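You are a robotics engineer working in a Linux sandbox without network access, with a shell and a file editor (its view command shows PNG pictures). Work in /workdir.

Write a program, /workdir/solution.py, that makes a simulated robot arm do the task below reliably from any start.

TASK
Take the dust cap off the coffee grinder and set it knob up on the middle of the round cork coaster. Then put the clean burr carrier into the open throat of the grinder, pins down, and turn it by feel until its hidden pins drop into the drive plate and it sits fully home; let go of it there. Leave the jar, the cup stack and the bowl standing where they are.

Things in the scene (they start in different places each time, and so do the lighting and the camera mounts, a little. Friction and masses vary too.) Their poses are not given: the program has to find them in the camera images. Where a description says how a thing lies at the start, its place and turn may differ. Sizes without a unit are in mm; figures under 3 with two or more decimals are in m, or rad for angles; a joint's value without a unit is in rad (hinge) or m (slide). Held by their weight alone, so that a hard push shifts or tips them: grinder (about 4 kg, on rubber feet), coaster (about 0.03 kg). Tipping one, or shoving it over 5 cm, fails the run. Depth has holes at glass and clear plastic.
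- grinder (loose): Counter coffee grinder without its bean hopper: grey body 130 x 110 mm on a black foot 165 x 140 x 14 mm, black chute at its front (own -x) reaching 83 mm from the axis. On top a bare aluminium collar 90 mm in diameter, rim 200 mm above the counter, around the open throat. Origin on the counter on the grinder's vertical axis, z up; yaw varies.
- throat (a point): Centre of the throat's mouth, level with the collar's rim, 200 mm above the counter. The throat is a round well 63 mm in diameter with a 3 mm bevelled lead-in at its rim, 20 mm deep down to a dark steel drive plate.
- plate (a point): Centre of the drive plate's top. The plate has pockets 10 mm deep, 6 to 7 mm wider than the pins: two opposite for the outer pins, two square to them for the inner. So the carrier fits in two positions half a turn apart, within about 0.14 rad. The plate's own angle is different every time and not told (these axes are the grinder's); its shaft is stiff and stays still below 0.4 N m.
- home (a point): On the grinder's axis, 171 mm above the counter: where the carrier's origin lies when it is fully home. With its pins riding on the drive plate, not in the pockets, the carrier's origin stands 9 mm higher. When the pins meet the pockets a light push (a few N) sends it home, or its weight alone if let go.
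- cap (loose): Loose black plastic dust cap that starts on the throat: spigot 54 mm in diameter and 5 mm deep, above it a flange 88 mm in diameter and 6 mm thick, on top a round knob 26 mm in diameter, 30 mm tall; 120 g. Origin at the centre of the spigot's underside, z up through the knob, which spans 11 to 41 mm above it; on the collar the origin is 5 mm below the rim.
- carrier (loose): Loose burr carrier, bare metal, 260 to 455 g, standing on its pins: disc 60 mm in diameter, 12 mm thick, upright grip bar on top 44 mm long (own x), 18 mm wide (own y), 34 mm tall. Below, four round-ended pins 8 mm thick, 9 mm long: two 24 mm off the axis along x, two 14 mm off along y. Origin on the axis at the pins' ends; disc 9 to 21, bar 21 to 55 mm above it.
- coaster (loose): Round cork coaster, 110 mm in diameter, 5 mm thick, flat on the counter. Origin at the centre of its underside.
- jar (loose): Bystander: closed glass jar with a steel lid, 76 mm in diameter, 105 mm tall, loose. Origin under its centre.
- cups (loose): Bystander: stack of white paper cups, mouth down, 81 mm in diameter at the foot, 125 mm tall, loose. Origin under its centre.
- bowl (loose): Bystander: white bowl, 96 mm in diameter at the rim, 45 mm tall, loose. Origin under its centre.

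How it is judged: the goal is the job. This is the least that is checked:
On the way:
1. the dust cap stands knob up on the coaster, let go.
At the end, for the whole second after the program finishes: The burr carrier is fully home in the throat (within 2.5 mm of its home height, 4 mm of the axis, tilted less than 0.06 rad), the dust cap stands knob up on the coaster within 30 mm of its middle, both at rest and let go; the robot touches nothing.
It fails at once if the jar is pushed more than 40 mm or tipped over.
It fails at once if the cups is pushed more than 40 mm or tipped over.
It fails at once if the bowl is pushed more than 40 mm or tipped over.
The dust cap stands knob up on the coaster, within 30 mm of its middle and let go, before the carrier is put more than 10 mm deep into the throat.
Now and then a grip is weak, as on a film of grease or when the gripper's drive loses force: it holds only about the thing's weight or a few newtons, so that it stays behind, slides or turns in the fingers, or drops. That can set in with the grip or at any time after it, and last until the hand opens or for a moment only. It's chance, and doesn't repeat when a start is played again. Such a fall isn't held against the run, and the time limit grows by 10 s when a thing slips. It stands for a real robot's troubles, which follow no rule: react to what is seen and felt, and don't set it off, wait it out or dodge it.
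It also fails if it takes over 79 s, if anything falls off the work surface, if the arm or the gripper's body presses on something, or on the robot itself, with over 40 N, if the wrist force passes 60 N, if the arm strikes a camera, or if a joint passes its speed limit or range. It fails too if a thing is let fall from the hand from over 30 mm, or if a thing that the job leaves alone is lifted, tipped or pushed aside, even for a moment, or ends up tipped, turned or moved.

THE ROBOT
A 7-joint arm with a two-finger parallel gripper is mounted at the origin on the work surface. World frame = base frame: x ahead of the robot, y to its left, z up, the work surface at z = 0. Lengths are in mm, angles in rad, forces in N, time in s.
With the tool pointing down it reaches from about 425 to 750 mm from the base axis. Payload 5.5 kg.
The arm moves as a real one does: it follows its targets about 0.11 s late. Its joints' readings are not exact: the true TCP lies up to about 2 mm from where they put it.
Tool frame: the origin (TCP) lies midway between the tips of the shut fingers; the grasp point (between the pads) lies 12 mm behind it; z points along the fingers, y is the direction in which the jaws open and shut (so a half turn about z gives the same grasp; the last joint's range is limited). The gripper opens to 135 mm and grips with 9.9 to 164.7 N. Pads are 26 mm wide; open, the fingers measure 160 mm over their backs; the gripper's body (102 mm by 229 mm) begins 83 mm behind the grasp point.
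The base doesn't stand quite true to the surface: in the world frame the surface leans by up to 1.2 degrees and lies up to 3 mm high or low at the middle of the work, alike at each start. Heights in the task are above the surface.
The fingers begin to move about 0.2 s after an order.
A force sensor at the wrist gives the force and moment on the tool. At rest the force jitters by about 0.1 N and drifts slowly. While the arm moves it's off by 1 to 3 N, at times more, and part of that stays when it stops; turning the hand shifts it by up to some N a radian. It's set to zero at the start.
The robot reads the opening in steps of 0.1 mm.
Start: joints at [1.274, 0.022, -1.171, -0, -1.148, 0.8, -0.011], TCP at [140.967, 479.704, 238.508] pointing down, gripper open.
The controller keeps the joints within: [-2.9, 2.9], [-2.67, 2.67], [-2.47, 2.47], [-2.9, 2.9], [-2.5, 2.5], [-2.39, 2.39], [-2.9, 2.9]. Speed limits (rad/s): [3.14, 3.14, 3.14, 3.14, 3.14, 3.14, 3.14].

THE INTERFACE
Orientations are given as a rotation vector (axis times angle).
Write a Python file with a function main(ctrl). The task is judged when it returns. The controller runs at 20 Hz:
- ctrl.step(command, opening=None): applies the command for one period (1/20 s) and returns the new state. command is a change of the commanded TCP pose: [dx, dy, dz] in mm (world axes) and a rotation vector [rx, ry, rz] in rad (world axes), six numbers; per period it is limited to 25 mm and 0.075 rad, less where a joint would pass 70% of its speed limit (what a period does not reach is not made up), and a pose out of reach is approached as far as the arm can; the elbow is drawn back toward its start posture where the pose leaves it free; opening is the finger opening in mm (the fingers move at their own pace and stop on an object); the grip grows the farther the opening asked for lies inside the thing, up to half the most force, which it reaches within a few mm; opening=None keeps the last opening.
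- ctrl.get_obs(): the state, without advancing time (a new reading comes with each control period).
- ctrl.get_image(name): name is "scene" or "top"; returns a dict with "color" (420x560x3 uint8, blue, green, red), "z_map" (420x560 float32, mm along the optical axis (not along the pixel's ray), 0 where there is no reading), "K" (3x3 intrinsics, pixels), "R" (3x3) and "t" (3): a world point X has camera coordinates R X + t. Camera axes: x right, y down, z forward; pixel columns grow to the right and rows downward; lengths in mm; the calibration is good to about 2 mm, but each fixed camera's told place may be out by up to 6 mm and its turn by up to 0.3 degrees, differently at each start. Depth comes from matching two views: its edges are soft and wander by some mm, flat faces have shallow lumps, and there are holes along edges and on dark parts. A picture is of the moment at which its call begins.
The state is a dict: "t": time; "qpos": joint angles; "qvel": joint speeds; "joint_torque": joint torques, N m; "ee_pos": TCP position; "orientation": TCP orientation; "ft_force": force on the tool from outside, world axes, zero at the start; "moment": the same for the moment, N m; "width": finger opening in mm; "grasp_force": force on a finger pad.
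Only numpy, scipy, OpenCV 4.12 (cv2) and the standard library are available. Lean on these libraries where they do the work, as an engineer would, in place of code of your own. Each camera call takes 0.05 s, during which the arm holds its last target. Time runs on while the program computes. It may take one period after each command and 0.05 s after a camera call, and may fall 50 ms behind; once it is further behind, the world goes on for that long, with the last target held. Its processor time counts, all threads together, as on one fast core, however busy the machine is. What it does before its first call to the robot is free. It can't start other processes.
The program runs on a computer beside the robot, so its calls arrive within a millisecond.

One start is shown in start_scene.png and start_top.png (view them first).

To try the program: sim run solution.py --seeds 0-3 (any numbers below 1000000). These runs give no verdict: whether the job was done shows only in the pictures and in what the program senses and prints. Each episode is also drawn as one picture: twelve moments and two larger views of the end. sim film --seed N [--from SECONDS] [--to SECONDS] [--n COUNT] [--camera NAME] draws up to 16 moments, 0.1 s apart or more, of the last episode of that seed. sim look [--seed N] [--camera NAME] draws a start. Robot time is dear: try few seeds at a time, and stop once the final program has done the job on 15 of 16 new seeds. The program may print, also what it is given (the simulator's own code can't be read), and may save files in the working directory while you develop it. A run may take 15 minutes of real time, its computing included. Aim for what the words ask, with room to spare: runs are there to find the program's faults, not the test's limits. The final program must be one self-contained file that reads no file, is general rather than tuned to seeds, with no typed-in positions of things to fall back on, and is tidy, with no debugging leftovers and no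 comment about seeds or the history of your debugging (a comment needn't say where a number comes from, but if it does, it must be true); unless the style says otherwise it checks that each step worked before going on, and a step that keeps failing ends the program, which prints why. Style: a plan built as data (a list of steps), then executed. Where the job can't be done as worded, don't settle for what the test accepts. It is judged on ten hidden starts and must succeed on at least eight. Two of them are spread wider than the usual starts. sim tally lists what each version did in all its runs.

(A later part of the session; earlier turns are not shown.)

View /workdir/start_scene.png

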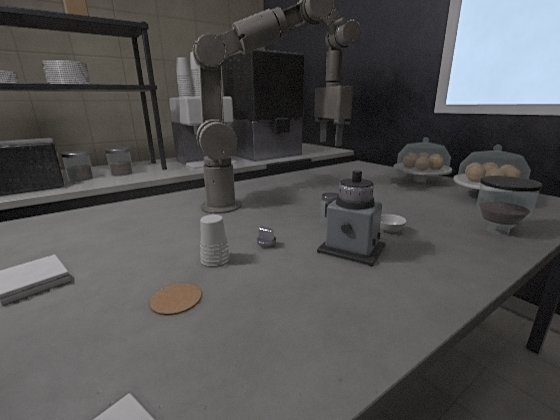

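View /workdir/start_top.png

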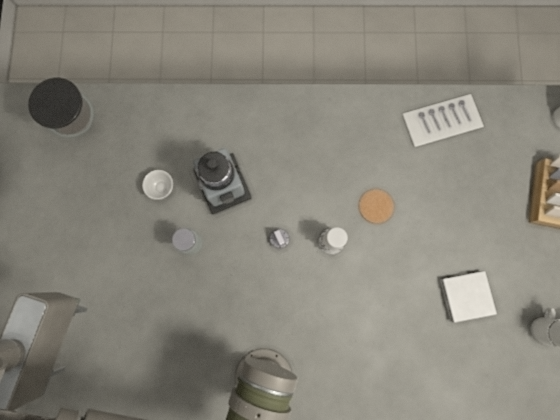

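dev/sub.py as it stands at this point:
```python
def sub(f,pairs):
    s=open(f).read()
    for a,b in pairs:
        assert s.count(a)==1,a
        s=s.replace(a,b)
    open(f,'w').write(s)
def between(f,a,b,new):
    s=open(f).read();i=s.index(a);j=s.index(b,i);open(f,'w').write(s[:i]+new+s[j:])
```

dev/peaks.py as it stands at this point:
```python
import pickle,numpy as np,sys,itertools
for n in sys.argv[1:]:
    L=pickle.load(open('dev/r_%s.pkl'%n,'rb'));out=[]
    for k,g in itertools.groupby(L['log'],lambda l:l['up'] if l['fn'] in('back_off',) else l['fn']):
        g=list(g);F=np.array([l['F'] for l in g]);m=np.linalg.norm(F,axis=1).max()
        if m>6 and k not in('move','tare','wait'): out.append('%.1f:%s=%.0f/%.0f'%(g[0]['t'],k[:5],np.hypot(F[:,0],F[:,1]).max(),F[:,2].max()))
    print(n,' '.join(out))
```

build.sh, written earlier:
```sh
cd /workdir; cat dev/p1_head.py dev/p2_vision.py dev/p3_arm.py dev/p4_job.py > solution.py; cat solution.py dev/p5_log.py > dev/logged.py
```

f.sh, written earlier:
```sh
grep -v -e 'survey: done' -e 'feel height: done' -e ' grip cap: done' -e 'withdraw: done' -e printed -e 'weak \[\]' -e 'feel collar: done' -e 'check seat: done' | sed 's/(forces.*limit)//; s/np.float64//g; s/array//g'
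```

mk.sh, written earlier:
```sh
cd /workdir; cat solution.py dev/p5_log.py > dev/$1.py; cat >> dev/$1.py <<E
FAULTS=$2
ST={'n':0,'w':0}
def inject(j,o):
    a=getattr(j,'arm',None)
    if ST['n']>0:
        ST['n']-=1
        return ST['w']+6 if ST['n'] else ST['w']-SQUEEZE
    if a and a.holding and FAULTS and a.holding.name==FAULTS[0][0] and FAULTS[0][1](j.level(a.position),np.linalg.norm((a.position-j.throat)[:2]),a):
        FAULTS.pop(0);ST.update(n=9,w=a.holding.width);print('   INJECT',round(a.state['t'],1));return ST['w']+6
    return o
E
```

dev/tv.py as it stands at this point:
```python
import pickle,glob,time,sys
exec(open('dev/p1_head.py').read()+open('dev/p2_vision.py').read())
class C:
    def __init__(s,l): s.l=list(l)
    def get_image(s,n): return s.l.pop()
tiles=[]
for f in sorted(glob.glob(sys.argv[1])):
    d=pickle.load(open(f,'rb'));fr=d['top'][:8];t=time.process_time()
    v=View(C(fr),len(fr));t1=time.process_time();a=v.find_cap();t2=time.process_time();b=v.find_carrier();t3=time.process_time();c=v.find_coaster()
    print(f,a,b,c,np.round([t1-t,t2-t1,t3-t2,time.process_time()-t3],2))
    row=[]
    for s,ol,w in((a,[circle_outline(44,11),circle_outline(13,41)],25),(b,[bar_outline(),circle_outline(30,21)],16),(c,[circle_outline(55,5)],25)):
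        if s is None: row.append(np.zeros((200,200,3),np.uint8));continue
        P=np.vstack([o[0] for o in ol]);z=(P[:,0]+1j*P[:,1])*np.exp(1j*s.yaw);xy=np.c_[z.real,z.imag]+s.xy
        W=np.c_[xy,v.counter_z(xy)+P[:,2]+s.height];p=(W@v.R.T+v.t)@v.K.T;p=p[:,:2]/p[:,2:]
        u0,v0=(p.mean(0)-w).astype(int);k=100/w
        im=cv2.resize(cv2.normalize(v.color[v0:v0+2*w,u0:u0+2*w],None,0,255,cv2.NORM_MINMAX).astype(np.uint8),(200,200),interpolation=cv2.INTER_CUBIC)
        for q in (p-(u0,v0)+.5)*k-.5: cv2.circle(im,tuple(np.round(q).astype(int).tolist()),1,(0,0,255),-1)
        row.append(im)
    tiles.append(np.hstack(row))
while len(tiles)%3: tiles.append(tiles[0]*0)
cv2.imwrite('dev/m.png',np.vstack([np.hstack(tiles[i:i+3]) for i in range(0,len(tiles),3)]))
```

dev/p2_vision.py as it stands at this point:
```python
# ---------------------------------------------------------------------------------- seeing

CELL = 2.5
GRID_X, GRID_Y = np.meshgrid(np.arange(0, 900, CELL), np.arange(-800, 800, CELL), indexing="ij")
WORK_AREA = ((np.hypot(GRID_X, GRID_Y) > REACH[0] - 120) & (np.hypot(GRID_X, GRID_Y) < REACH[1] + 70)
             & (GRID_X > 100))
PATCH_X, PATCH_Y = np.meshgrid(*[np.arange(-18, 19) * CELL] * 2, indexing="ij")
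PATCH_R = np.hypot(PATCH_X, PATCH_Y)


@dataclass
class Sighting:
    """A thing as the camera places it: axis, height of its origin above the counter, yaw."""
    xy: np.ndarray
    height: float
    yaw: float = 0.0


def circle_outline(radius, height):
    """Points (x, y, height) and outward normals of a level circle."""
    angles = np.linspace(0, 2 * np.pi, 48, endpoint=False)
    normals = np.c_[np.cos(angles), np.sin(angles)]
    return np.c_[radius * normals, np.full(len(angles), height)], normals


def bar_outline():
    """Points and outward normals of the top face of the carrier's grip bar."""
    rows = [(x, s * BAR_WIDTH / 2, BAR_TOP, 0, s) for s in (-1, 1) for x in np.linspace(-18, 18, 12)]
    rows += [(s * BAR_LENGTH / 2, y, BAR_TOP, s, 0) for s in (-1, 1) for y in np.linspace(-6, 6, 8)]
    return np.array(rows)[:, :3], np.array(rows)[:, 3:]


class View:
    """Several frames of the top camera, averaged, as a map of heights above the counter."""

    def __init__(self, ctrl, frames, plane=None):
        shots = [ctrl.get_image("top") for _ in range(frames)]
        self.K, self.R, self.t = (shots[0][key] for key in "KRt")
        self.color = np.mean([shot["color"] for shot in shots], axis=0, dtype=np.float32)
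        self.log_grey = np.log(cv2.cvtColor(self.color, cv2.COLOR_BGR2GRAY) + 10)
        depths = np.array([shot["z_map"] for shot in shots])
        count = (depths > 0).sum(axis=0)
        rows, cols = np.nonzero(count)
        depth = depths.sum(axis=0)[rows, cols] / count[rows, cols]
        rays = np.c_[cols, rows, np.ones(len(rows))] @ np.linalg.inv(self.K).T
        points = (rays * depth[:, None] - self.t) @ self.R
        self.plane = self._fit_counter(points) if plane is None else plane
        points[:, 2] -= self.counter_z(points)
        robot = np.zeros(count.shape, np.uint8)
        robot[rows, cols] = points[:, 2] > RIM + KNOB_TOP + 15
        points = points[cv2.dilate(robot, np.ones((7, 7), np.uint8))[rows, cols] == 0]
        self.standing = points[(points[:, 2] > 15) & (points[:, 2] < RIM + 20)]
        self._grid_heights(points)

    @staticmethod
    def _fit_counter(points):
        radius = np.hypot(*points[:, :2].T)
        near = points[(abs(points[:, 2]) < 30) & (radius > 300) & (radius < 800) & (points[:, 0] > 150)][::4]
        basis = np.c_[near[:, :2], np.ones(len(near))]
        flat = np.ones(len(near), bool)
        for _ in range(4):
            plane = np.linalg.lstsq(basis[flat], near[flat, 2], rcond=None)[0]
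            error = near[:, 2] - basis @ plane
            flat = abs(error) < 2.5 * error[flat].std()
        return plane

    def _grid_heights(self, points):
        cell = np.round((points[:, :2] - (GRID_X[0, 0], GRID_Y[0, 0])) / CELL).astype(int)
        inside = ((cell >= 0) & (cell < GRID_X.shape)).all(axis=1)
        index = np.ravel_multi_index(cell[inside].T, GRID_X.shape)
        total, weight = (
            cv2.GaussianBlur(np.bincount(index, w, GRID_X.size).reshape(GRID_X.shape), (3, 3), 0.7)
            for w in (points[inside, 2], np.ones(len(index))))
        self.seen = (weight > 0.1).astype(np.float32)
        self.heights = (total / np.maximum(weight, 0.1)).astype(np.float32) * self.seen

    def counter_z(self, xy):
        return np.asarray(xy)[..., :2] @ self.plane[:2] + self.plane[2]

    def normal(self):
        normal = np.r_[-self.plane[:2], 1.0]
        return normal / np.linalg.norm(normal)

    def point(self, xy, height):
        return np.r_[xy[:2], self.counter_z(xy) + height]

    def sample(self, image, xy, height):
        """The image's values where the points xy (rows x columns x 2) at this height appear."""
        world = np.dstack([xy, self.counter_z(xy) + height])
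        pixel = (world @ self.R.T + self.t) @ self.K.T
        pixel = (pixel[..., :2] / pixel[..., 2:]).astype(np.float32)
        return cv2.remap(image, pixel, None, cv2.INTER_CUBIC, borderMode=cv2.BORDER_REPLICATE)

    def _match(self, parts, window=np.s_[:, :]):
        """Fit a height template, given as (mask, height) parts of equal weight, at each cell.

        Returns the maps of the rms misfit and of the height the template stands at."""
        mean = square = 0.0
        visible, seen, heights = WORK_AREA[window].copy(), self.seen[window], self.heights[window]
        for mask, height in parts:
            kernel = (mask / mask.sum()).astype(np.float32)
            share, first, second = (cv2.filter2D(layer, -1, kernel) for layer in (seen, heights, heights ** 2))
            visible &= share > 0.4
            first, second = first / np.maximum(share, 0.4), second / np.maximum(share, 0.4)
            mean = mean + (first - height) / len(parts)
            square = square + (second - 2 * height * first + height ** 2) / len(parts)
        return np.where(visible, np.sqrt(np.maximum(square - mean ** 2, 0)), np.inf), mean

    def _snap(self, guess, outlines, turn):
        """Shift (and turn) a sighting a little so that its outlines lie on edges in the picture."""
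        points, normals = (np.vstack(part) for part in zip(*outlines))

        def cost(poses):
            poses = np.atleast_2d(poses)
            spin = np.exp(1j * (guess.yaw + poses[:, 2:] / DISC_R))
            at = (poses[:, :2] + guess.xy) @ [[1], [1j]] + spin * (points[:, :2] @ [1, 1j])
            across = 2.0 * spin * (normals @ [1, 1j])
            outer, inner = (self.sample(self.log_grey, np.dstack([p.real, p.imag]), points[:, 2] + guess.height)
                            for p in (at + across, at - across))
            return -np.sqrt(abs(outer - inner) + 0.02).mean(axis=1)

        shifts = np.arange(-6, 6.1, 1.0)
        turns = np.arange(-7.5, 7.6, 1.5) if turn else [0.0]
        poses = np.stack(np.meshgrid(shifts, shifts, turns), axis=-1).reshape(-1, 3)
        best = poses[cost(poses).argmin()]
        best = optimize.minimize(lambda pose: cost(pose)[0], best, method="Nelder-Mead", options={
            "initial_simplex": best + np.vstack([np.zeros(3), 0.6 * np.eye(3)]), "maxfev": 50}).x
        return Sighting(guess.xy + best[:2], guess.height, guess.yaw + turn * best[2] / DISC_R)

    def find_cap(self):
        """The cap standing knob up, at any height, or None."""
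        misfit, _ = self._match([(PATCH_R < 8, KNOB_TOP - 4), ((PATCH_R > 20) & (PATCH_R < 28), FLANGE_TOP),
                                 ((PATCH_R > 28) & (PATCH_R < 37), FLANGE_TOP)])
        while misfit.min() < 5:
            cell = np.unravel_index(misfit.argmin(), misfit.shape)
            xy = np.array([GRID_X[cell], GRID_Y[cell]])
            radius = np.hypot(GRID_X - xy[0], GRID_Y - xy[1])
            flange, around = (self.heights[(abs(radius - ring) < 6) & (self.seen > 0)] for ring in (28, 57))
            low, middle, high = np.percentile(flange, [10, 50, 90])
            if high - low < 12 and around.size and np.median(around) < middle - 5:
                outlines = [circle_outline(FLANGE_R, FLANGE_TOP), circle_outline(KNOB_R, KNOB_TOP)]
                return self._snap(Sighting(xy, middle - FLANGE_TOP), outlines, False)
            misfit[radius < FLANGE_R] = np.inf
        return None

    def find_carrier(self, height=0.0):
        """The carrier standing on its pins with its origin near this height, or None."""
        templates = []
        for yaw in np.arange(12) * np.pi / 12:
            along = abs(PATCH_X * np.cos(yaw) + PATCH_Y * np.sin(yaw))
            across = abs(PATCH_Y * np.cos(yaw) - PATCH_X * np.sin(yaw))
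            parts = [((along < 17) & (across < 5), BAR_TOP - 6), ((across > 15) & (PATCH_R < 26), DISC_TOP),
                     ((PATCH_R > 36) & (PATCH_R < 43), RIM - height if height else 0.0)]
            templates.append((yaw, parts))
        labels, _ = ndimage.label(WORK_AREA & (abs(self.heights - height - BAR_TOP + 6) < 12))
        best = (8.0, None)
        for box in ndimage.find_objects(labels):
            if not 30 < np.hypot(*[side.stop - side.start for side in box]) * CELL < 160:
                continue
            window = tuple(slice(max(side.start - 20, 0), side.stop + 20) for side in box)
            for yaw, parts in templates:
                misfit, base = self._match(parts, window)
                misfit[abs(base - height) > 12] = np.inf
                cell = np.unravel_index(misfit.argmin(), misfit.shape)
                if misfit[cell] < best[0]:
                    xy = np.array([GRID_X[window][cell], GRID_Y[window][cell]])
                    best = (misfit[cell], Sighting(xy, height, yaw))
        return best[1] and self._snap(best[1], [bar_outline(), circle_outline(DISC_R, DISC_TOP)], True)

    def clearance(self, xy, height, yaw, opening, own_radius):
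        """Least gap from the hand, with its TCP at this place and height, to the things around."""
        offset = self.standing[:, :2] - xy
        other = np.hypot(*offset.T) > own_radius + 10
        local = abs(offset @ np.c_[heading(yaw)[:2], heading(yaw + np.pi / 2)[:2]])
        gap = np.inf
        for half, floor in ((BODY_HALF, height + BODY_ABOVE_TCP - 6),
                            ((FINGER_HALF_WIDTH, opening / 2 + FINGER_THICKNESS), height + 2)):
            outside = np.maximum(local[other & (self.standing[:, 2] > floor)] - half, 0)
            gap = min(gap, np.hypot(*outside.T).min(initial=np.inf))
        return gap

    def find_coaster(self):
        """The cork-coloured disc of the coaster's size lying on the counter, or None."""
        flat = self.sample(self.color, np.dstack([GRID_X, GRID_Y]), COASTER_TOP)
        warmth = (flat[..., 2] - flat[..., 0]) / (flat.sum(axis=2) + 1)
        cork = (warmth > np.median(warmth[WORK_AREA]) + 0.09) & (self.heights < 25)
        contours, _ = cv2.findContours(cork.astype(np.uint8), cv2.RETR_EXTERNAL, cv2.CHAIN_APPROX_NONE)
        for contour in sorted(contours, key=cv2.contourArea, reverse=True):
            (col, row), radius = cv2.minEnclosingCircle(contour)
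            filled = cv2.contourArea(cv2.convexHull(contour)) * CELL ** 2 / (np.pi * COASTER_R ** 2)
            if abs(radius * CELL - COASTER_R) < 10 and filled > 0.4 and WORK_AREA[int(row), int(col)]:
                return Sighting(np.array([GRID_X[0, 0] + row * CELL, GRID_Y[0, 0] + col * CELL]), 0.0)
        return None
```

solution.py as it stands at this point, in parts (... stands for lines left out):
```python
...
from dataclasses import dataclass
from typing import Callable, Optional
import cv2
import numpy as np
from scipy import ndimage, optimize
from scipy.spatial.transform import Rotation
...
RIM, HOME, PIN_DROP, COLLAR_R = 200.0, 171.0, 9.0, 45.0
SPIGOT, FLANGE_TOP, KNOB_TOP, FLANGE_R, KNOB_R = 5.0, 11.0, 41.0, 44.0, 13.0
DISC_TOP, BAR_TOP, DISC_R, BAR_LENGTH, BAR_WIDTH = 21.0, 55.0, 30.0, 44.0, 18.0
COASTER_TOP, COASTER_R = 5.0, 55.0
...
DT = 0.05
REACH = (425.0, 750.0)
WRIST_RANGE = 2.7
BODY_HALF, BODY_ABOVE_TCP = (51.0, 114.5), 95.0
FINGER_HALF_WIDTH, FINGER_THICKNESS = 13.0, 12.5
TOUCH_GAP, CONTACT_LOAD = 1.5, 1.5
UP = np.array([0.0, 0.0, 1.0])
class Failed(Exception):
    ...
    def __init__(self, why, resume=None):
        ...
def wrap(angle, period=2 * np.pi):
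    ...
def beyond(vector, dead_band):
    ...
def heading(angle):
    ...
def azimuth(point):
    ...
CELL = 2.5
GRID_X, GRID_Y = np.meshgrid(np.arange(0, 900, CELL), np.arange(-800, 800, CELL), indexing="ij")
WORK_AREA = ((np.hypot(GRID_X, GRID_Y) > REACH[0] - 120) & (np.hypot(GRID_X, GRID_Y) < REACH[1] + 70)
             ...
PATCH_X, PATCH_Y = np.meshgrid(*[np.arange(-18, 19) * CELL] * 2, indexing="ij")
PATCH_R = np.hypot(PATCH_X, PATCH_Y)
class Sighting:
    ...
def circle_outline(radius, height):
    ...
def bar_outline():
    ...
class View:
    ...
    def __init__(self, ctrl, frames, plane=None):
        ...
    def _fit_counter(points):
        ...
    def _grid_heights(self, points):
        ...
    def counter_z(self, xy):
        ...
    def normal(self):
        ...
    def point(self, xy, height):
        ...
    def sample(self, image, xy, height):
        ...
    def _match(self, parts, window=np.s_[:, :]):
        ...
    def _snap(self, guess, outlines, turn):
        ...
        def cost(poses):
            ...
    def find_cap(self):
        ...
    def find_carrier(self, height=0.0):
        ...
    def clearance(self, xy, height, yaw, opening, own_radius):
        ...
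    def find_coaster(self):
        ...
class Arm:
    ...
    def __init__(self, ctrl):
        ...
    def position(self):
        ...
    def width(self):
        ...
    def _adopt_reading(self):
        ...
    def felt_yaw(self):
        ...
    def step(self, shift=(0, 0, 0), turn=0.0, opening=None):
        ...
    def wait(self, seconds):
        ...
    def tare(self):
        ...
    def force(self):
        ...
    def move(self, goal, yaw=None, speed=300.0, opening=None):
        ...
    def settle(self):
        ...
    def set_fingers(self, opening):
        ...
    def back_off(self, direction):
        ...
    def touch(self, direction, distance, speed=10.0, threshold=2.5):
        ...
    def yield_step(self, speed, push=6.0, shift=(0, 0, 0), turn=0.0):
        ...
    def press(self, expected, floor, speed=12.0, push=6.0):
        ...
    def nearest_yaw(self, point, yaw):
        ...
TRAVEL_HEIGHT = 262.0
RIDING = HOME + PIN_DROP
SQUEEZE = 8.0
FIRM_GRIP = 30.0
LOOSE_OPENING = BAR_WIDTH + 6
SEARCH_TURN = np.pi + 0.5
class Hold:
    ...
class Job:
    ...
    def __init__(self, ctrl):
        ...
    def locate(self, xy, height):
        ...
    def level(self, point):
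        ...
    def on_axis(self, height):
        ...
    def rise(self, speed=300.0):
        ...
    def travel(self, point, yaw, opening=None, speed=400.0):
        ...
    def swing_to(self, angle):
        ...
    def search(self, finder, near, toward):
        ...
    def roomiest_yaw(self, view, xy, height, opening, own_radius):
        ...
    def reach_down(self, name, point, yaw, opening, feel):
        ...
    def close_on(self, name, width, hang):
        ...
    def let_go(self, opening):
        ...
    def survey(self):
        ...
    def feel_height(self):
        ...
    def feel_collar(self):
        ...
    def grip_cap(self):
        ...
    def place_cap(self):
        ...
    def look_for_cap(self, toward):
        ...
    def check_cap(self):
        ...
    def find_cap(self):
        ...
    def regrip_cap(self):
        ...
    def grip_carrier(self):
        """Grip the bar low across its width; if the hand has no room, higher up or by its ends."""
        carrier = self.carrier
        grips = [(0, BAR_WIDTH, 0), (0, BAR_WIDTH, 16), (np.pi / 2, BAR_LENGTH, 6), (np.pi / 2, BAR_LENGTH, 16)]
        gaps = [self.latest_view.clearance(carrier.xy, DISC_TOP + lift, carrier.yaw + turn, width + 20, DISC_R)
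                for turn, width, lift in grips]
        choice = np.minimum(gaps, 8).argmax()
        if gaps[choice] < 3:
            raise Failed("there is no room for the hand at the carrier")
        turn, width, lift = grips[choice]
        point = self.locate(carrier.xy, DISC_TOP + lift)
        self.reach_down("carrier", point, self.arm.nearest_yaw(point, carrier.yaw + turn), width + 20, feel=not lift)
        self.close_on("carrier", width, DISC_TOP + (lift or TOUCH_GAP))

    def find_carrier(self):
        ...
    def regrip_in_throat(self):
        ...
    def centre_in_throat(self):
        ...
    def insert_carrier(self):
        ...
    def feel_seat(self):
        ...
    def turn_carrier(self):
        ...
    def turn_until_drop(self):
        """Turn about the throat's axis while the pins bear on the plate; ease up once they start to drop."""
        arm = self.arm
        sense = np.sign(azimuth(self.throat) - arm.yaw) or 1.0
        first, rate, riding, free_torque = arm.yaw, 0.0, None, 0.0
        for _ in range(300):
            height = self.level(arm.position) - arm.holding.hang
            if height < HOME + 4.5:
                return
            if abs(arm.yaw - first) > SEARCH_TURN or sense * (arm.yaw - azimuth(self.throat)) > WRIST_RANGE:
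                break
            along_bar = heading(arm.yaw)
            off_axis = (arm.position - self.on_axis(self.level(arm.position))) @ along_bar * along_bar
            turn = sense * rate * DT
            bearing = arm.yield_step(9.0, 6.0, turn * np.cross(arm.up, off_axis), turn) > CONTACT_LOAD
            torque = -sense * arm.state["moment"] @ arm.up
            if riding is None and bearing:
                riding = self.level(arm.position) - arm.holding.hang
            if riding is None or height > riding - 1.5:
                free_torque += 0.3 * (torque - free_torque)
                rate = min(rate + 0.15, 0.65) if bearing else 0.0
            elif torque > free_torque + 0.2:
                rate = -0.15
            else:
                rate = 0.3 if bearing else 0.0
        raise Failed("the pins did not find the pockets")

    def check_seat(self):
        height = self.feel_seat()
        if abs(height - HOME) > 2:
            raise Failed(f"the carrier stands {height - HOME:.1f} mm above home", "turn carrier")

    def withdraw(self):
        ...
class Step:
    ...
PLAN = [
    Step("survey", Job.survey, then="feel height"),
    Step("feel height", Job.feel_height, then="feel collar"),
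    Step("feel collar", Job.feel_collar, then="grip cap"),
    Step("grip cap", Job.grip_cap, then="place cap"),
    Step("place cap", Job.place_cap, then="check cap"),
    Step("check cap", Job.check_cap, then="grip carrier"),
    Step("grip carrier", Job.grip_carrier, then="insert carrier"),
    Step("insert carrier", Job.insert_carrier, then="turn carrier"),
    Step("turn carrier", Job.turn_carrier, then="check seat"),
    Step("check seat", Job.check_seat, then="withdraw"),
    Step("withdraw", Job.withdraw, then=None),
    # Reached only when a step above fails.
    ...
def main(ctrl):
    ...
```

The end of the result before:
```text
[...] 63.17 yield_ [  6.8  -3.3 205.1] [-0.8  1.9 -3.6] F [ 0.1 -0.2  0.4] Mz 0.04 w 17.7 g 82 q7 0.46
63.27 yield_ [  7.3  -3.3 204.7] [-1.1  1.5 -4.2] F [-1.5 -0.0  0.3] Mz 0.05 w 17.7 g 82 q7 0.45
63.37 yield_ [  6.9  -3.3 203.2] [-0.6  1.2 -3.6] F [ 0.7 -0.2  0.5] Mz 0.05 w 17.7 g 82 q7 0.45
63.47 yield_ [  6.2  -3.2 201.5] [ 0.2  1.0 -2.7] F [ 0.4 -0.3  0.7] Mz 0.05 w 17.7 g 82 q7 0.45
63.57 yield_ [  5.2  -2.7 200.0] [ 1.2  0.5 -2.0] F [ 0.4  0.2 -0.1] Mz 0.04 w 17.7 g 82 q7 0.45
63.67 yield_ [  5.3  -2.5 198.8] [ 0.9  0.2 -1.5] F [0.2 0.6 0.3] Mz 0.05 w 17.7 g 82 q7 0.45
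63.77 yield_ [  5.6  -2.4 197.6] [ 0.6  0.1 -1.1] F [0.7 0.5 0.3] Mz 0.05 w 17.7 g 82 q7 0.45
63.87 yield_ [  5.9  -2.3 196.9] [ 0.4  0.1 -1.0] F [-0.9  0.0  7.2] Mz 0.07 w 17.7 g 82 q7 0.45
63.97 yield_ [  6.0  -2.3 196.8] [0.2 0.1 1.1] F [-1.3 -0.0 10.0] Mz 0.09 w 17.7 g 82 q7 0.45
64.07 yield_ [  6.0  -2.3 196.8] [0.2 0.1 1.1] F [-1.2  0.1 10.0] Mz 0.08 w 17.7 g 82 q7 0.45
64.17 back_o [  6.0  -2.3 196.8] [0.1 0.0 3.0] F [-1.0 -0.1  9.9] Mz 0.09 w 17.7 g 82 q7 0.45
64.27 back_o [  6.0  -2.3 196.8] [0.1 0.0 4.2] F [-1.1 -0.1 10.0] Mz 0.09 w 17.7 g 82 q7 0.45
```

```bash
cd /workdir; cat > dev/off.py <<'E'
import pickle,glob,numpy as np,os
for f in sorted(glob.glob('dev/r_*.pkl'),key=os.path.getmtime):
    L=pickle.load(open(f,'rb'));g=[l for l in L['log'] if l['hold']=='carrier' and l['fn']=='yield_step' and l['up']=='press' and l['F'][2]>3 and l['ee_pos'][2]<L['throat'][2]+5]
    if not g: continue
    l=g[0];d=(l['ee_pos']-L['throat'])[:2];c,s=np.cos(l['yaw']),np.sin(l['yaw'])
    cl=[l for l in L['log'] if l['hold']=='carrier'][0]
    print(f,'along %.1f across %.1f'%(d@[c,s],d@[-s,c]),'grip at',cl['ee_pos'].round(1),'yaw %.2f'%cl['yaw'], 'world err',(d@[c,s]*np.array([np.cos(cl['yaw']),np.sin(cl['yaw'])])).round(1))
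E
python3 dev/off.py
python3 - <<'E'
import pickle
T=pickle.load(open('/workdir/dev/r_568_12.pkl','rb'))['top'][::-1];print(len(T))
pickle.dump({'top':T[:6]},open('/workdir/dev/t_0.pkl','wb'));pickle.dump({'top':T[-5:]},open('/workdir/dev/t_1.pkl','wb'))
for i,n in enumerate(['572_12','592_76','628_108','560_-112','700_44','704_24','656_-68']):
    pickle.dump({'top':pickle.load(open('/workdir/dev/r_%s.pkl'%n,'rb'))['top'][::-1][:6]},open('/workdir/dev/t_%d.pkl'%(i+2),'wb'))
E
python3 dev/tv.py 'dev/t_*.pkl' | cut -c1-250
```

View /workdir/dev/m.png

```text
21
dev/t_0.pkl Sighting(xy=array([570.02876297,  12.85249534]), height=np.float64(196.34300994873047), yaw=np.float64(0.0)) Sighting(xy=array([ 636.92789572, -275.38820491]), height=0.0, yaw=np.float64(2.374625811672283)) Sighting(xy=array([534.86400604
dev/t_1.pkl Sighting(xy=array([531.3386365 , 227.43943969]), height=np.float64(7.220572471618652), yaw=np.float64(0.0)) Sighting(xy=array([ 663.41596776, -286.66985608]), height=0.0, yaw=np.float64(2.287720651794649)) None [0.12 0.32 0.32 0.02]
dev/t_2.pkl Sighting(xy=array([570.02876297,  12.85249534]), height=np.float64(196.34300994873047), yaw=np.float64(0.0)) Sighting(xy=array([ 636.92789572, -275.38820491]), height=0.0, yaw=np.float64(2.374625811672283)) Sighting(xy=array([534.86400604
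dev/t_3.pkl Sighting(xy=array([591.55135582,  74.60906211]), height=np.float64(195.59717559814453), yaw=np.float64(0.0)) Sighting(xy=array([393.3881146 , 296.90867788]), height=0.0, yaw=np.float64(2.781862315777274)) Sighting(xy=array([ 532.5, -170. 
dev/t_4.pkl Sighting(xy=array([626.31745863, 107.67180105]), height=np.float64(197.11624908447266), yaw=np.float64(0.0)) Sighting(xy=array([461.66493016, 415.59974392]), height=0.0, yaw=np.float64(0.08161119293463429)) Sighting(xy=array([ 586.7207717
dev/t_5.pkl Sighting(xy=array([ 561.03932339, -112.79753487]), height=np.float64(194.89279174804688), yaw=np.float64(0.0)) Sighting(xy=array([ 518.14147692, -301.3631904 ]), height=0.0, yaw=np.float64(0.996538281784348)) Sighting(xy=array([482.675285
dev/t_6.pkl Sighting(xy=array([698.43051621,  45.59412726]), height=np.float64(193.68577575683594), yaw=np.float64(0.0)) Sighting(xy=array([413.68888766, 267.48691622]), height=0.0, yaw=np.float64(1.331656319988309)) Sighting(xy=array([ 552.75981903,
dev/t_7.pkl Sighting(xy=array([705.97703564,  22.55455187]), height=np.float64(195.7114028930664), yaw=np.float64(0.0)) Sighting(xy=array([514.40359624, 295.14504162]), height=0.0, yaw=np.float64(0.23143185832400925)) Sighting(xy=array([306.52173996,
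dev/t_8.pkl Sighting(xy=array([654.14749871, -67.8913816 ]), height=np.float64(194.73760986328125), yaw=np.float64(0.0)) Sighting(xy=array([537.93664383,  93.64772996]), height=0.0, yaw=np.float64(2.4045023932829377)) Sighting(xy=array([ 543.50208282
Traceback (most recent call last):
  File "/workdir/dev/off.py", line 3, in <module>
    L=pickle.load(open(f,'rb'));g=[l for l in L['log'] if l['hold']=='carrier' and l['fn']=='yield_step' and l['up']=='press' and l['F'][2]>3 and l['ee_pos'][2]<L['throat'][2]+5]
                                                                                                                                  ~^^^^^
KeyError: 'F'
```

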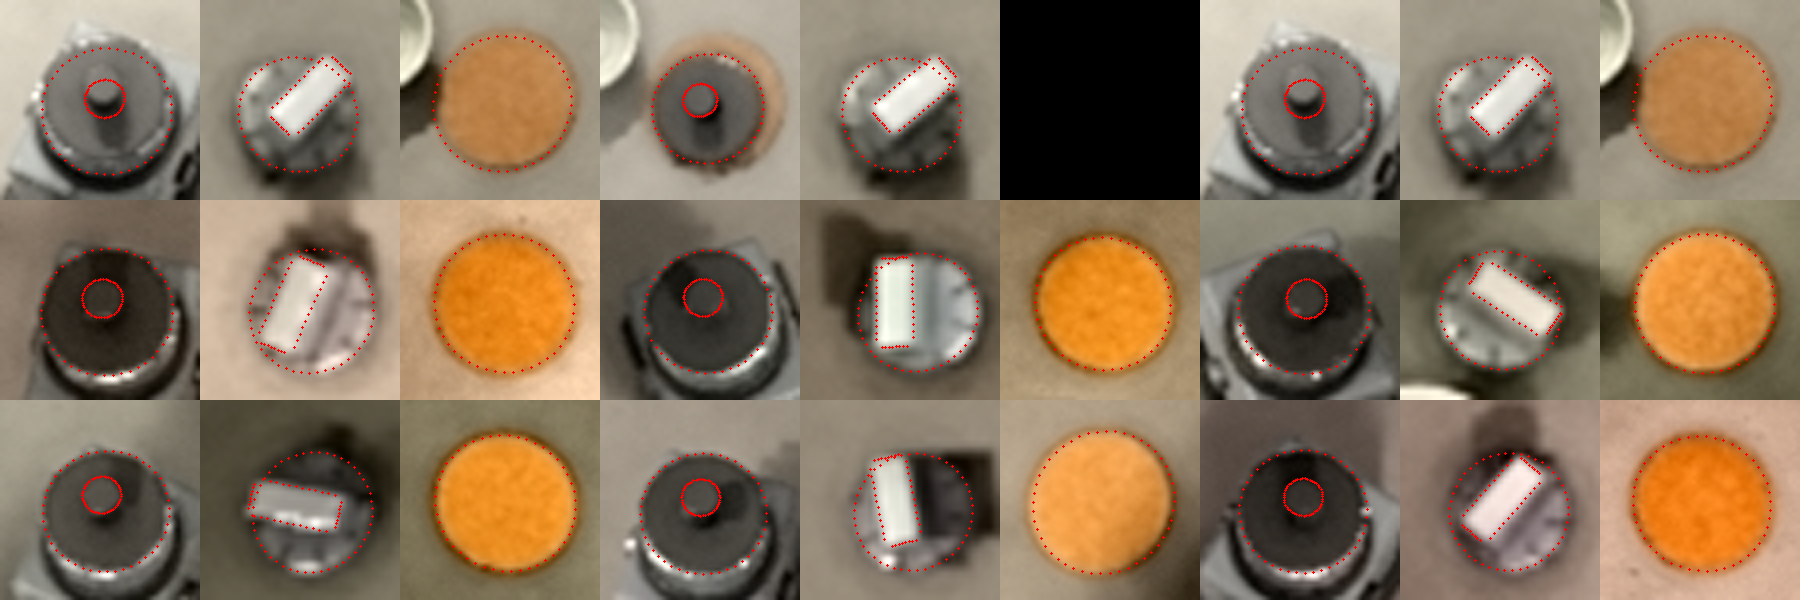

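```bash
cd /workdir; python3 - <<'E'
import sys;sys.path.insert(0,'dev')
from sub import *
sub('dev/p2_vision.py',[('''            return -np.sqrt(abs(outer - inner) + 0.02).mean(axis=1)
''','''            contrast = abs(outer - inner)
            return 0.0012 * (poses[:, :2] ** 2).sum(axis=1) - (contrast / (contrast + 0.15)).mean(axis=1)
''')])
import pickle,glob,os
for f in glob.glob('dev/t_*.pkl'): os.remove(f)
for f in glob.glob('dev/r_*.pkl'):
    if '568_12' in f or 'r_x' in f: continue
    pickle.dump({'top':pickle.load(open(f,'rb'))['top'][::-1][:6]},open(f.replace('r_','t_'),'wb'))
E
sed -i "s/l\['F'\]\[2\]>3/'F' in l and l['F'][2]>3/" dev/off.py; python3 dev/off.py
python3 dev/tv.py 'dev/t_*.pkl' | sed 's/Sighting(xy=array//g; s/np.float64//g'| cut -c1-190
```

View /workdir/dev/m.png

```text
dev/r_656_-68.pkl along -0.2 across 0.1 grip at [544.2  95.5  23.9] yaw -0.74 world err [-0.1  0.1]
dev/r_656_-84.pkl along -1.8 across 0.3 grip at [613.9 369.5  27.9] yaw -1.03 world err [-0.9  1.5]
dev/r_632_-44.pkl along 1.1 across -0.5 grip at [516.2 202.9  42.4] yaw 0.24 world err [1.  0.2]
dev/r_628_108.pkl along 1.5 across -0.1 grip at [460.1 419.4  25.8] yaw 0.08 world err [1.5 0.1]
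dev/r_592_76.pkl along -0.1 across 0.2 grip at [393.2 298.   24.1] yaw -0.36 world err [-0.1  0. ]
dev/r_572_12.pkl along 7.8 across 0.3 grip at [ 644.9 -272.8   24.2] yaw -0.77 world err [ 5.6 -5.4]
dev/r_560_-112.pkl along -0.5 across -0.1 grip at [ 514.7 -303.    21.8] yaw -2.15 world err [0.3 0.4]
dev/r_700_44.pkl along 2.5 across -0.2 grip at [417.7 268.3  24.1] yaw 1.33 world err [0.6 2.4]
dev/r_704_24.pkl along 0.2 across 0.1 grip at [514.9 297.7  25.1] yaw 0.23 world err [0.2 0.1]
dev/r_568_12.pkl along 6.5 across 0.1 grip at [ 644.  -271.2   23.7] yaw -0.77 world err [ 4.7 -4.5]
dev/t_560_-112.pkl ([ 560.88370366, -112.82868154]), height=(194.89279174804688), yaw=(0.0)) ([ 518.19408722, -301.76913421]), height=0.0, yaw=(0.9972659583669138)) ([482.67528534,  93.96682
dev/t_572_12.pkl ([578.46467656,  16.19669231]), height=(196.34300994873047), yaw=(0.0)) ([ 637.26872529, -275.85676244]), height=0.0, yaw=(2.3515856204426777)) ([534.86400604, 228.46504211]
dev/t_592_76.pkl ([591.3232893 ,  74.43354334]), height=(195.59717559814453), yaw=(0.0)) ([393.35796067, 297.22531222]), height=0.0, yaw=(2.780197738942872)) ([ 532.5, -170. ]), height=0.0, 
dev/t_628_108.pkl ([626.73771527, 106.72685865]), height=(197.11624908447266), yaw=(0.0)) ([461.81089892, 415.61082176]), height=0.0, yaw=(0.09216885288065844)) ([ 586.72077179, -246.4448165
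dev/t_632_-44.pkl ([631.44260798, -47.16304076]), height=(195.9810791015625), yaw=(0.0)) ([514.71081104, 210.27980967]), height=0.0, yaw=(0.2034800576665477)) ([ 515.30578613, -214.17381287]
dev/t_640_-4.pkl ([640.13119186,  -2.15284764]), height=(196.36206817626953), yaw=(0.0)) ([ 532.2179157 , -322.05276331]), height=0.0, yaw=(2.287768141230644)) ([433.99372101,  83.44337463])
dev/t_648_64.pkl ([646.33716015,  63.01040574]), height=(195.95294189453125), yaw=(0.0)) ([617.15088735, 261.43355195]), height=0.0, yaw=(2.3542779092595603)) ([402.01271057, 261.80084229]),
dev/t_656_-68.pkl ([653.89448785, -67.5952691 ]), height=(194.73760986328125), yaw=(0.0)) ([538.16477836,  94.11647833]), height=0.0, yaw=(2.405396382678578)) ([ 543.50208282, -388.08883667]
dev/t_656_-84.pkl ([655.73661944, -83.27263839]), height=(196.59154510498047), yaw=(0.0)) ([616.87044753, 367.08063272]), height=0.0, yaw=(2.1060036364047456)) ([ 502.18914032, -306.35944366
dev/t_700_44.pkl ([698.22417083,  45.47509314]), height=(193.68577575683594), yaw=(0.0)) ([414.05249091, 267.5879209 ]), height=0.0, yaw=(1.3390756147888982)) ([ 552.75981903, -411.36703491]
dev/t_704_24.pkl ([705.71406994,  22.35974776]), height=(195.7114028930664), yaw=(0.0)) ([515.12329343, 295.82242135]), height=0.0, yaw=(0.23312338015811715)) ([306.52173996, 352.06520081]),
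```

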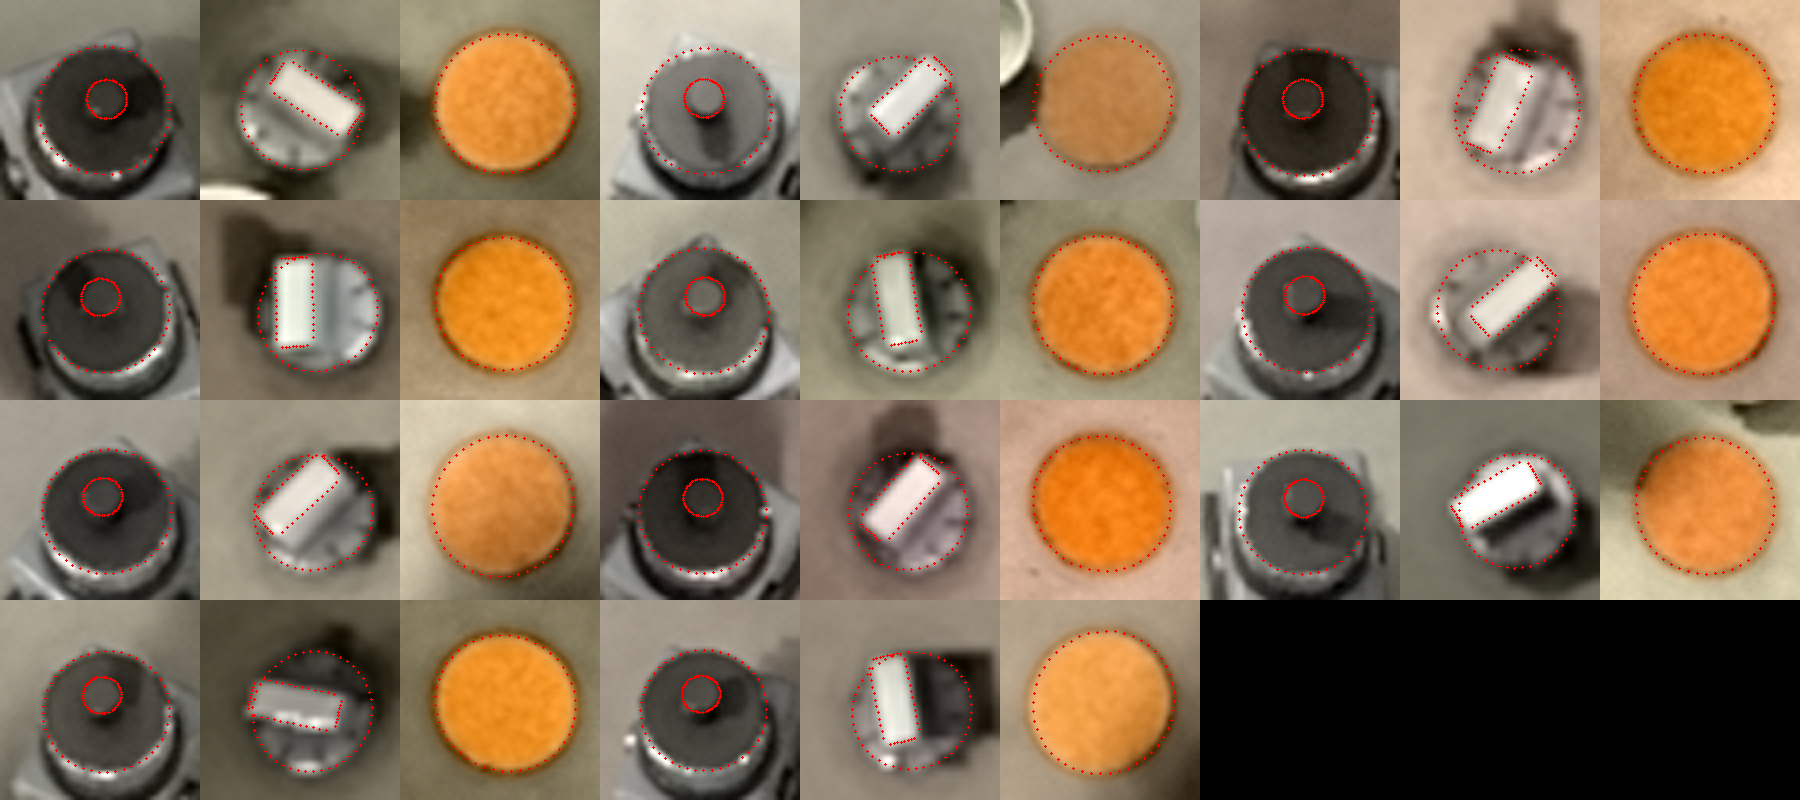

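```bash
cd /workdir; sh dev/build.sh; cp dev/logged.py dev/injC.py; sed -i 's/grips = \[(0, BAR_WIDTH, 0), (0, BAR_WIDTH, 16), /grips = [/' dev/injC.py
sh dev/mk.sh injD "[('cap',lambda h,d,a:d>100),('carrier',lambda h,d,a:h>100)]"; sed -i "s/n=9,w/n=1,w/; s/return ST\['w'\]+6$/return ST['w']-0.3/" dev/injD.py; tail -8 dev/injD.py
sim run dev/injC.py --seeds 6 | sh dev/f.sh; sim run dev/injD.py --seeds 8 | sh dev/f.sh
```

```text
def inject(j,o):
    a=getattr(j,'arm',None)
    if ST['n']>0:
        ST['n']-=1
        return ST['w']+6 if ST['n'] else ST['w']-SQUEEZE
    if a and a.holding and FAULTS and a.holding.name==FAULTS[0][0] and FAULTS[0][1](j.level(a.position),np.linalg.norm((a.position-j.throat)[:2]),a):
        FAULTS.pop(0);ST.update(n=1,w=a.holding.width);print('   INJECT',round(a.state['t'],1));return ST['w']-0.3
    return o
seed 6: ran (51.24 s, 0.64 s of it while the program computed)
  peaks : {'wrist_N': 19.12, 'joint_speed': 0.44}
     24.3 s  place cap: done
     27.1 s  check cap: done
     31.3 s  grip carrier: done
     37.3 s  insert carrier: done
       seat 8.61
     46.6 s  turn carrier: done
       seat -0.11
    The cap is on the coaster and the carrier is home.
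    weak [(18.6, 50), (18.7, 47), (18.7, 47), (18.8, 47)]
    log 592_76 corr [0.3 1.6 4.7] carrier (([393., 297.]), (2.78), (136.4)) coaster [ 532. -170.] toff (5.3-0.7j)
seed 6 drawn, picture: /workdir/pics/film_21_6.png
1 run
seed 8: ran (48.16 s, 0.46 s of it while the program computed)
  peaks : {'wrist_N': 16.33, 'joint_speed': 0.43}
       INJECT 20.1
     24.9 s  place cap: done
     28.2 s  check cap: done
     33.5 s  grip carrier: done
       INJECT 34.1
     40.2 s  insert carrier: done
     43.9 s  turn carrier: done
       seat -0.02
    The cap is on the coaster and the carrier is home.
    weak [(20.3, 11), (34.3, 21)]
    log 628_108 corr [-1.6  4.3  4.1] carrier (([462., 416.]), (0.09), (71.2)) coaster [ 587. -246.] toff (-6.5+2.1j)
seed 8 drawn, picture: /workdir/pics/film_22_8.png
1 run
```

```bash
cd /workdir; sed -i "s/return ST\['w'\]-0.3/return ST['w']+0.6/" dev/injD.py; sim run dev/injD.py --seeds 8 | sh dev/f.sh; python3 dev/peaks.py 628_108
```

```text
seed 8: ran (54.18 s, 0.47 s of it while the program computed)
  peaks : {'wrist_N': 10.27, 'joint_speed': 0.43}
       INJECT 20.1
     24.8 s  place cap: done
     28.0 s  check cap: done
     33.3 s  grip carrier: done
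       INJECT 33.9
     44.0 s  insert carrier: done
       seat 8.6
     50.0 s  turn carrier: done
       seat -0.09
    The cap is on the coaster and the carrier is home.
    weak [(20.3, 0), (34.1, 0), (46.8, 43), (46.9, 43)]
    log 628_108 corr [-1.6  4.4  4.1] carrier (([462., 416.]), (0.09), (71.2)) coaster [ 587. -246.] toff (-6.6+2.1j)
seed 8 drawn, picture: /workdir/pics/film_23_8.png
1 run
628_108 4.0:touch=2/8 23.3:yield=1/8 24.4:set_f=1/7 30.5:touch=2/7 37.8:yield=5/9 40.3:centr=7/8 42.2:yield=2/11 44.0:feel_=3/9 45.0:touch=1/10 50.0:feel_=5/1 50.3:set_f=5/0 51.0:touch=3/14
```

```bash
cd /workdir; python3 - <<'E'
import sys;sys.path.insert(0,'dev')
from sub import *
between('dev/p4_job.py','        first, rate, riding, free_torque','    def check_seat','''        first, rate, riding = arm.yaw, 0.0, None
        free_torque = -sense * arm.state["moment"] @ arm.up
        for _ in range(300):
            if abs(arm.yaw - first) > SEARCH_TURN or sense * (arm.yaw - azimuth(self.throat)) > WRIST_RANGE:
                break
            along_bar = heading(arm.yaw)
            off_axis = (arm.position - self.on_axis(self.level(arm.position))) @ along_bar * along_bar
            turn = sense * rate * DT
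            bearing = arm.yield_step(9.0, 6.0, turn * np.cross(arm.up, off_axis), turn) > CONTACT_LOAD
            height = self.level(arm.position) - arm.holding.hang
            resistance = -sense * arm.state["moment"] @ arm.up - free_torque
            if height < HOME + 4.5:
                return
            if riding is None and bearing:
                riding = height
            if riding is not None and height < riding - 1.5:
                rate = -0.15 if resistance > 0.2 else 0.3 * bearing
            elif resistance > 0.25:
                raise Failed("the carrier will turn no further", "check seat")
            else:
                free_torque += 0.1 * resistance
                rate = min(rate + 0.15, 0.65) * bearing
        raise Failed("the pins did not find the pockets", "check seat")

''')
E
sh dev/build.sh; sed -n 1,400p solution.py | sed -n '1,60p;255,400p'; python3 -m pyflakes solution.py 2>&1 | head -3; awk 'length>120' solution.py; sim run solution.py --seeds 100-103 | sh dev/f.sh
```

```text
"""Uncap a coffee grinder, park the cap on the coaster and seat the burr carrier by feel.

Units are mm, rad, N and s. The top camera finds the things to within a centimetre; touching
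the grinder then locates the throat and corrects the camera. The job is the list PLAN below.
"""
from dataclasses import dataclass
from typing import Callable, Optional

import cv2
import numpy as np
from scipy import ndimage, optimize
from scipy.spatial.transform import Rotation

cv2.setNumThreads(1)

# Sizes of the things; heights are above each thing's own origin.
RIM, HOME, PIN_DROP, COLLAR_R = 200.0, 171.0, 9.0, 45.0
SPIGOT, FLANGE_TOP, KNOB_TOP, FLANGE_R, KNOB_R = 5.0, 11.0, 41.0, 44.0, 13.0
DISC_TOP, BAR_TOP, DISC_R, BAR_LENGTH, BAR_WIDTH = 21.0, 55.0, 30.0, 44.0, 18.0
COASTER_TOP, COASTER_R = 5.0, 55.0

# The robot.
DT = 0.05
REACH = (425.0, 750.0)
WRIST_RANGE = 2.7
BODY_HALF, BODY_ABOVE_TCP = (51.0, 114.5), 95.0
FINGER_HALF_WIDTH, FINGER_THICKNESS = 13.0, 12.5
TOUCH_GAP, CONTACT_LOAD = 1.5, 1.5
UP = np.array([0.0, 0.0, 1.0])


class Failed(Exception):
    """A step did not work; `resume` names the step to go on from (default: the same one)."""

    def __init__(self, why, resume=None):
        super().__init__(why)
        self.resume = resume


def wrap(angle, period=2 * np.pi):
    return (angle + period / 2) % period - period / 2


def beyond(vector, dead_band):
    """The part of a vector that exceeds a dead band."""
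    return vector * max(1 - dead_band / max(np.linalg.norm(vector), 1e-9), 0)


def heading(angle):
    return np.array([np.cos(angle), np.sin(angle), 0.0])


def azimuth(point):
    return np.arctan2(point[1], point[0])


# ---------------------------------------------------------------------------------- seeing

CELL = 2.5
GRID_X, GRID_Y = np.meshgrid(np.arange(0, 900, CELL), np.arange(-800, 800, CELL), indexing="ij")
class Arm:
    """The hand, kept square to the counter. At yaw = azimuth the last joint is at mid-range."""

    def __init__(self, ctrl):
        self.ctrl = ctrl
        self.state = ctrl.get_obs()
        self.up = UP
        self.holding = None
        self.tares = []
        self._adopt_reading()
        self.tare()

    @property
    def position(self):
        return self.state["ee_pos"]

    @property
    def width(self):
        return self.state["width"]

    def _adopt_reading(self):
        """Take the measured pose as the commanded one."""
        self.target = self.position.copy()
        self.rotation = Rotation.from_rotvec(self.state["orientation"])
        self.yaw = azimuth(self.position) - self.state["qpos"][6]
        self.yaw = self.felt_yaw()

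    def felt_yaw(self):
        back = Rotation.from_rotvec(self.state["orientation"]).apply([-1, 0, 0])
        return self.yaw + wrap(azimuth(back) - self.yaw)

    def step(self, shift=(0, 0, 0), turn=0.0, opening=None):
        """One control period. Fails if the thing held is gone."""
        self.yaw += turn
        side = np.cross(self.up, heading(self.yaw))
        side /= np.linalg.norm(side)
        wanted = Rotation.from_matrix(np.c_[np.cross(self.up, side), side, -self.up])
        spin = (wanted * self.rotation.inv()).as_rotvec()
        self.rotation, self.target = wanted, self.target + shift
        self.state = self.ctrl.step(np.r_[shift, spin], opening)
        if self.holding and self.width < self.holding.width - 6:
            lost, self.holding = self.holding, None
            raise Failed(f"the {lost.name} slipped out of the fingers", f"find {lost.name}")

    def wait(self, seconds):
        for _ in range(round(seconds / DT)):
            self.step()

    def tare(self):
        """Zero the force, touching nothing. The sensor's offset turns with the hand: fit that too."""
        readings = []
        for _ in range(4):
            self.step()
            readings.append(self.state["ft_force"])
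        self.zero, self.zero_yaw = np.mean(readings, axis=0), self.felt_yaw()
        self.tares.append((1.0, np.exp(1j * self.zero_yaw), self.zero[0] + 1j * self.zero[1]))
        table = np.array(self.tares)
        self.turning_offset = np.linalg.lstsq(table[:, :2], table[:, 2], rcond=0.05)[0][1]

    def force(self):
        drift = self.turning_offset * (np.exp(1j * self.felt_yaw()) - np.exp(1j * self.zero_yaw))
        return self.state["ft_force"] - self.zero - (drift.real, drift.imag, 0)

    def move(self, goal, yaw=None, speed=300.0, opening=None):
        """Go to a pose along an arc about the base, with smooth ramps."""
        start, end = (np.array([np.hypot(*p[:2]), azimuth(p), p[2]]) for p in (self.target, goal))
        change = end - start
        turn = 0.0 if yaw is None else yaw - self.yaw
        length = np.linalg.norm(change * (1, max(start[0], end[0]), 1))
        cruise = max(length / speed, abs(turn) / 1.4, np.sqrt(length / 1200))
        ramp = np.hanning(int(np.clip(cruise / DT, 3, 7)) + 2)[1:-1]
        shares = np.convolve(np.ones(int(cruise / DT) + 1), ramp)
        shares /= shares.sum()
        for share, done in zip(shares, np.cumsum(shares)):
            radius, angle, z = start + done * change
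            self.step(radius * heading(angle) + z * UP - self.target, share * turn, opening)

    def settle(self):
        """Let the arm catch up with its target; make up for any motion the controller dropped."""
        for _ in range(3):
            self.wait(0.25)
            goal, yaw = self.target, self.yaw
            if np.linalg.norm(self.position - goal) < 3 and abs(self.felt_yaw() - yaw) < 0.04:
                return
            self.wait(0.2)
            self._adopt_reading()
            self.move(goal, yaw, speed=100)
        raise Failed(f"the arm cannot reach {np.round(goal)}")

    def set_fingers(self, opening):
        """Order an opening and wait until the fingers are there or have stopped."""
        for period in range(40):
            before = self.width
            self.step(opening=opening)
            if abs(self.width - opening) < 0.6 or (period > 6 and abs(self.width - before) < 0.15):
                return

    def back_off(self, direction):
        """Leave a contact by a small gap, leading the target until the joints' friction lets go."""
        contact = self.position.copy()
        for lead in np.arange(3.0, 7.5, 0.6):
            self.step(direction * (lead - (self.target - contact) @ direction))
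            if (self.position - contact) @ direction > 0.25:
                break
        self.step(direction * (TOUCH_GAP - (self.target - contact) @ direction))

    def touch(self, direction, distance, speed=10.0, threshold=2.5):
        """Advance until something pushes back, then back off. Returns the TCP at contact, or None."""
        for _ in range(int(np.ceil(distance / speed / DT))):
            self.step(direction * speed * DT)
            if -self.force() @ direction > threshold:
                contact = self.position.copy()
                self.back_off(-direction)
                return contact
        return None

    def yield_step(self, speed, push=6.0, shift=(0, 0, 0), turn=0.0):
        """One period of sinking, or of resting on what is below with about `push` N, giving way sideways."""
        force, lead = self.force(), self.target - self.position
        load, lead_up = force @ self.up, lead @ self.up
        force_aside, lead_aside = force - load * self.up, lead - lead_up * self.up
        give = np.clip(3.0 * beyond(force_aside, 1.0), -10, 10) * DT
        if give @ lead_aside <= 0:
            give -= 0.4 * beyond(lead_aside, 1.0)
        if load < CONTACT_LOAD:
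            lift = -speed * DT
        else:
            lift = np.clip(0.25 * (load - push) - 0.5, -2.5, 2.5) - lead_up
        self.step(shift + give + lift * self.up, turn)
        return load

    def press(self, expected, floor, speed=12.0, push=6.0):
        """Sink until the hand rests on something or passes z = floor; persist while above z = expected."""
        trail = []
        for _ in range(160):
            trail.append((self.position[2], self.yield_step(speed, push)))
            patience = 30 if self.position[2] > expected else 5
            heights, loads = np.array(trail[-patience:]).T
            at_rest = len(trail) > patience and np.ptp(heights) < 0.25 and np.median(loads) > 2
            if at_rest or self.position[2] < floor:
                break
        return self.position[2]

    def nearest_yaw(self, point, yaw):
        """Of the equivalent yaws half a turn apart, the nearest one the wrist allows at this point."""
        options = azimuth(point) + wrap(yaw - azimuth(point), np.pi) + np.pi * np.arange(-1, 2)
seed 100: ran (48.25 s, 0.5 s of it while the program computed)
  peaks : {'wrist_N': 13.88, 'joint_speed': 0.44}
     25.8 s  place cap: done
     28.4 s  check cap: done
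     33.9 s  grip carrier: done
     40.3 s  insert carrier: done
     44.0 s  turn carrier: done
    The cap is on the coaster and the carrier is home.
seed 101: ran (46.81 s, 0.61 s of it while the program computed)
  peaks : {'wrist_N': 16.21, 'joint_speed': 0.43}
     24.8 s  place cap: done
     27.3 s  check cap: done
     32.8 s  grip carrier: done
     39.2 s  insert carrier: done
     42.4 s  turn carrier: done
    The cap is on the coaster and the carrier is home.
seed 102: ran (58.48 s, 0.57 s of it while the program computed)
  peaks : {'wrist_N': 14.13, 'joint_speed': 0.53}
     25.7 s  place cap: done
     28.2 s  check cap: done
     32.2 s  grip carrier: done
     32.7 s  insert carrier: the carrier slipped out of the fingers
     35.1 s  find carrier: done
     39.7 s  grip carrier: done
     45.5 s  insert carrier: done
     53.9 s  turn carrier: done
    The cap is on the coaster and the carrier is home.
seed 103: ran (54.58 s, 0.53 s of it while the program computed)
  peaks : {'wrist_N': 24.74, 'joint_speed': 0.44}
     22.4 s  place cap: the arm cannot reach [ 610. -367.   56.]
     27.9 s  place cap: done
     31.5 s  check cap: done
     37.6 s  grip carrier: done
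     45.2 s  insert carrier: done
     50.3 s  turn carrier: done
    The cap is on the coaster and the carrier is home.
seed 100 drawn, picture: /workdir/pics/film_27_100.png
seed 101 drawn, picture: /workdir/pics/film_27_101.png
seed 102 drawn, picture: /workdir/pics/film_27_102.png
seed 103 drawn, picture: /workdir/pics/film_27_103.png
4 run
```

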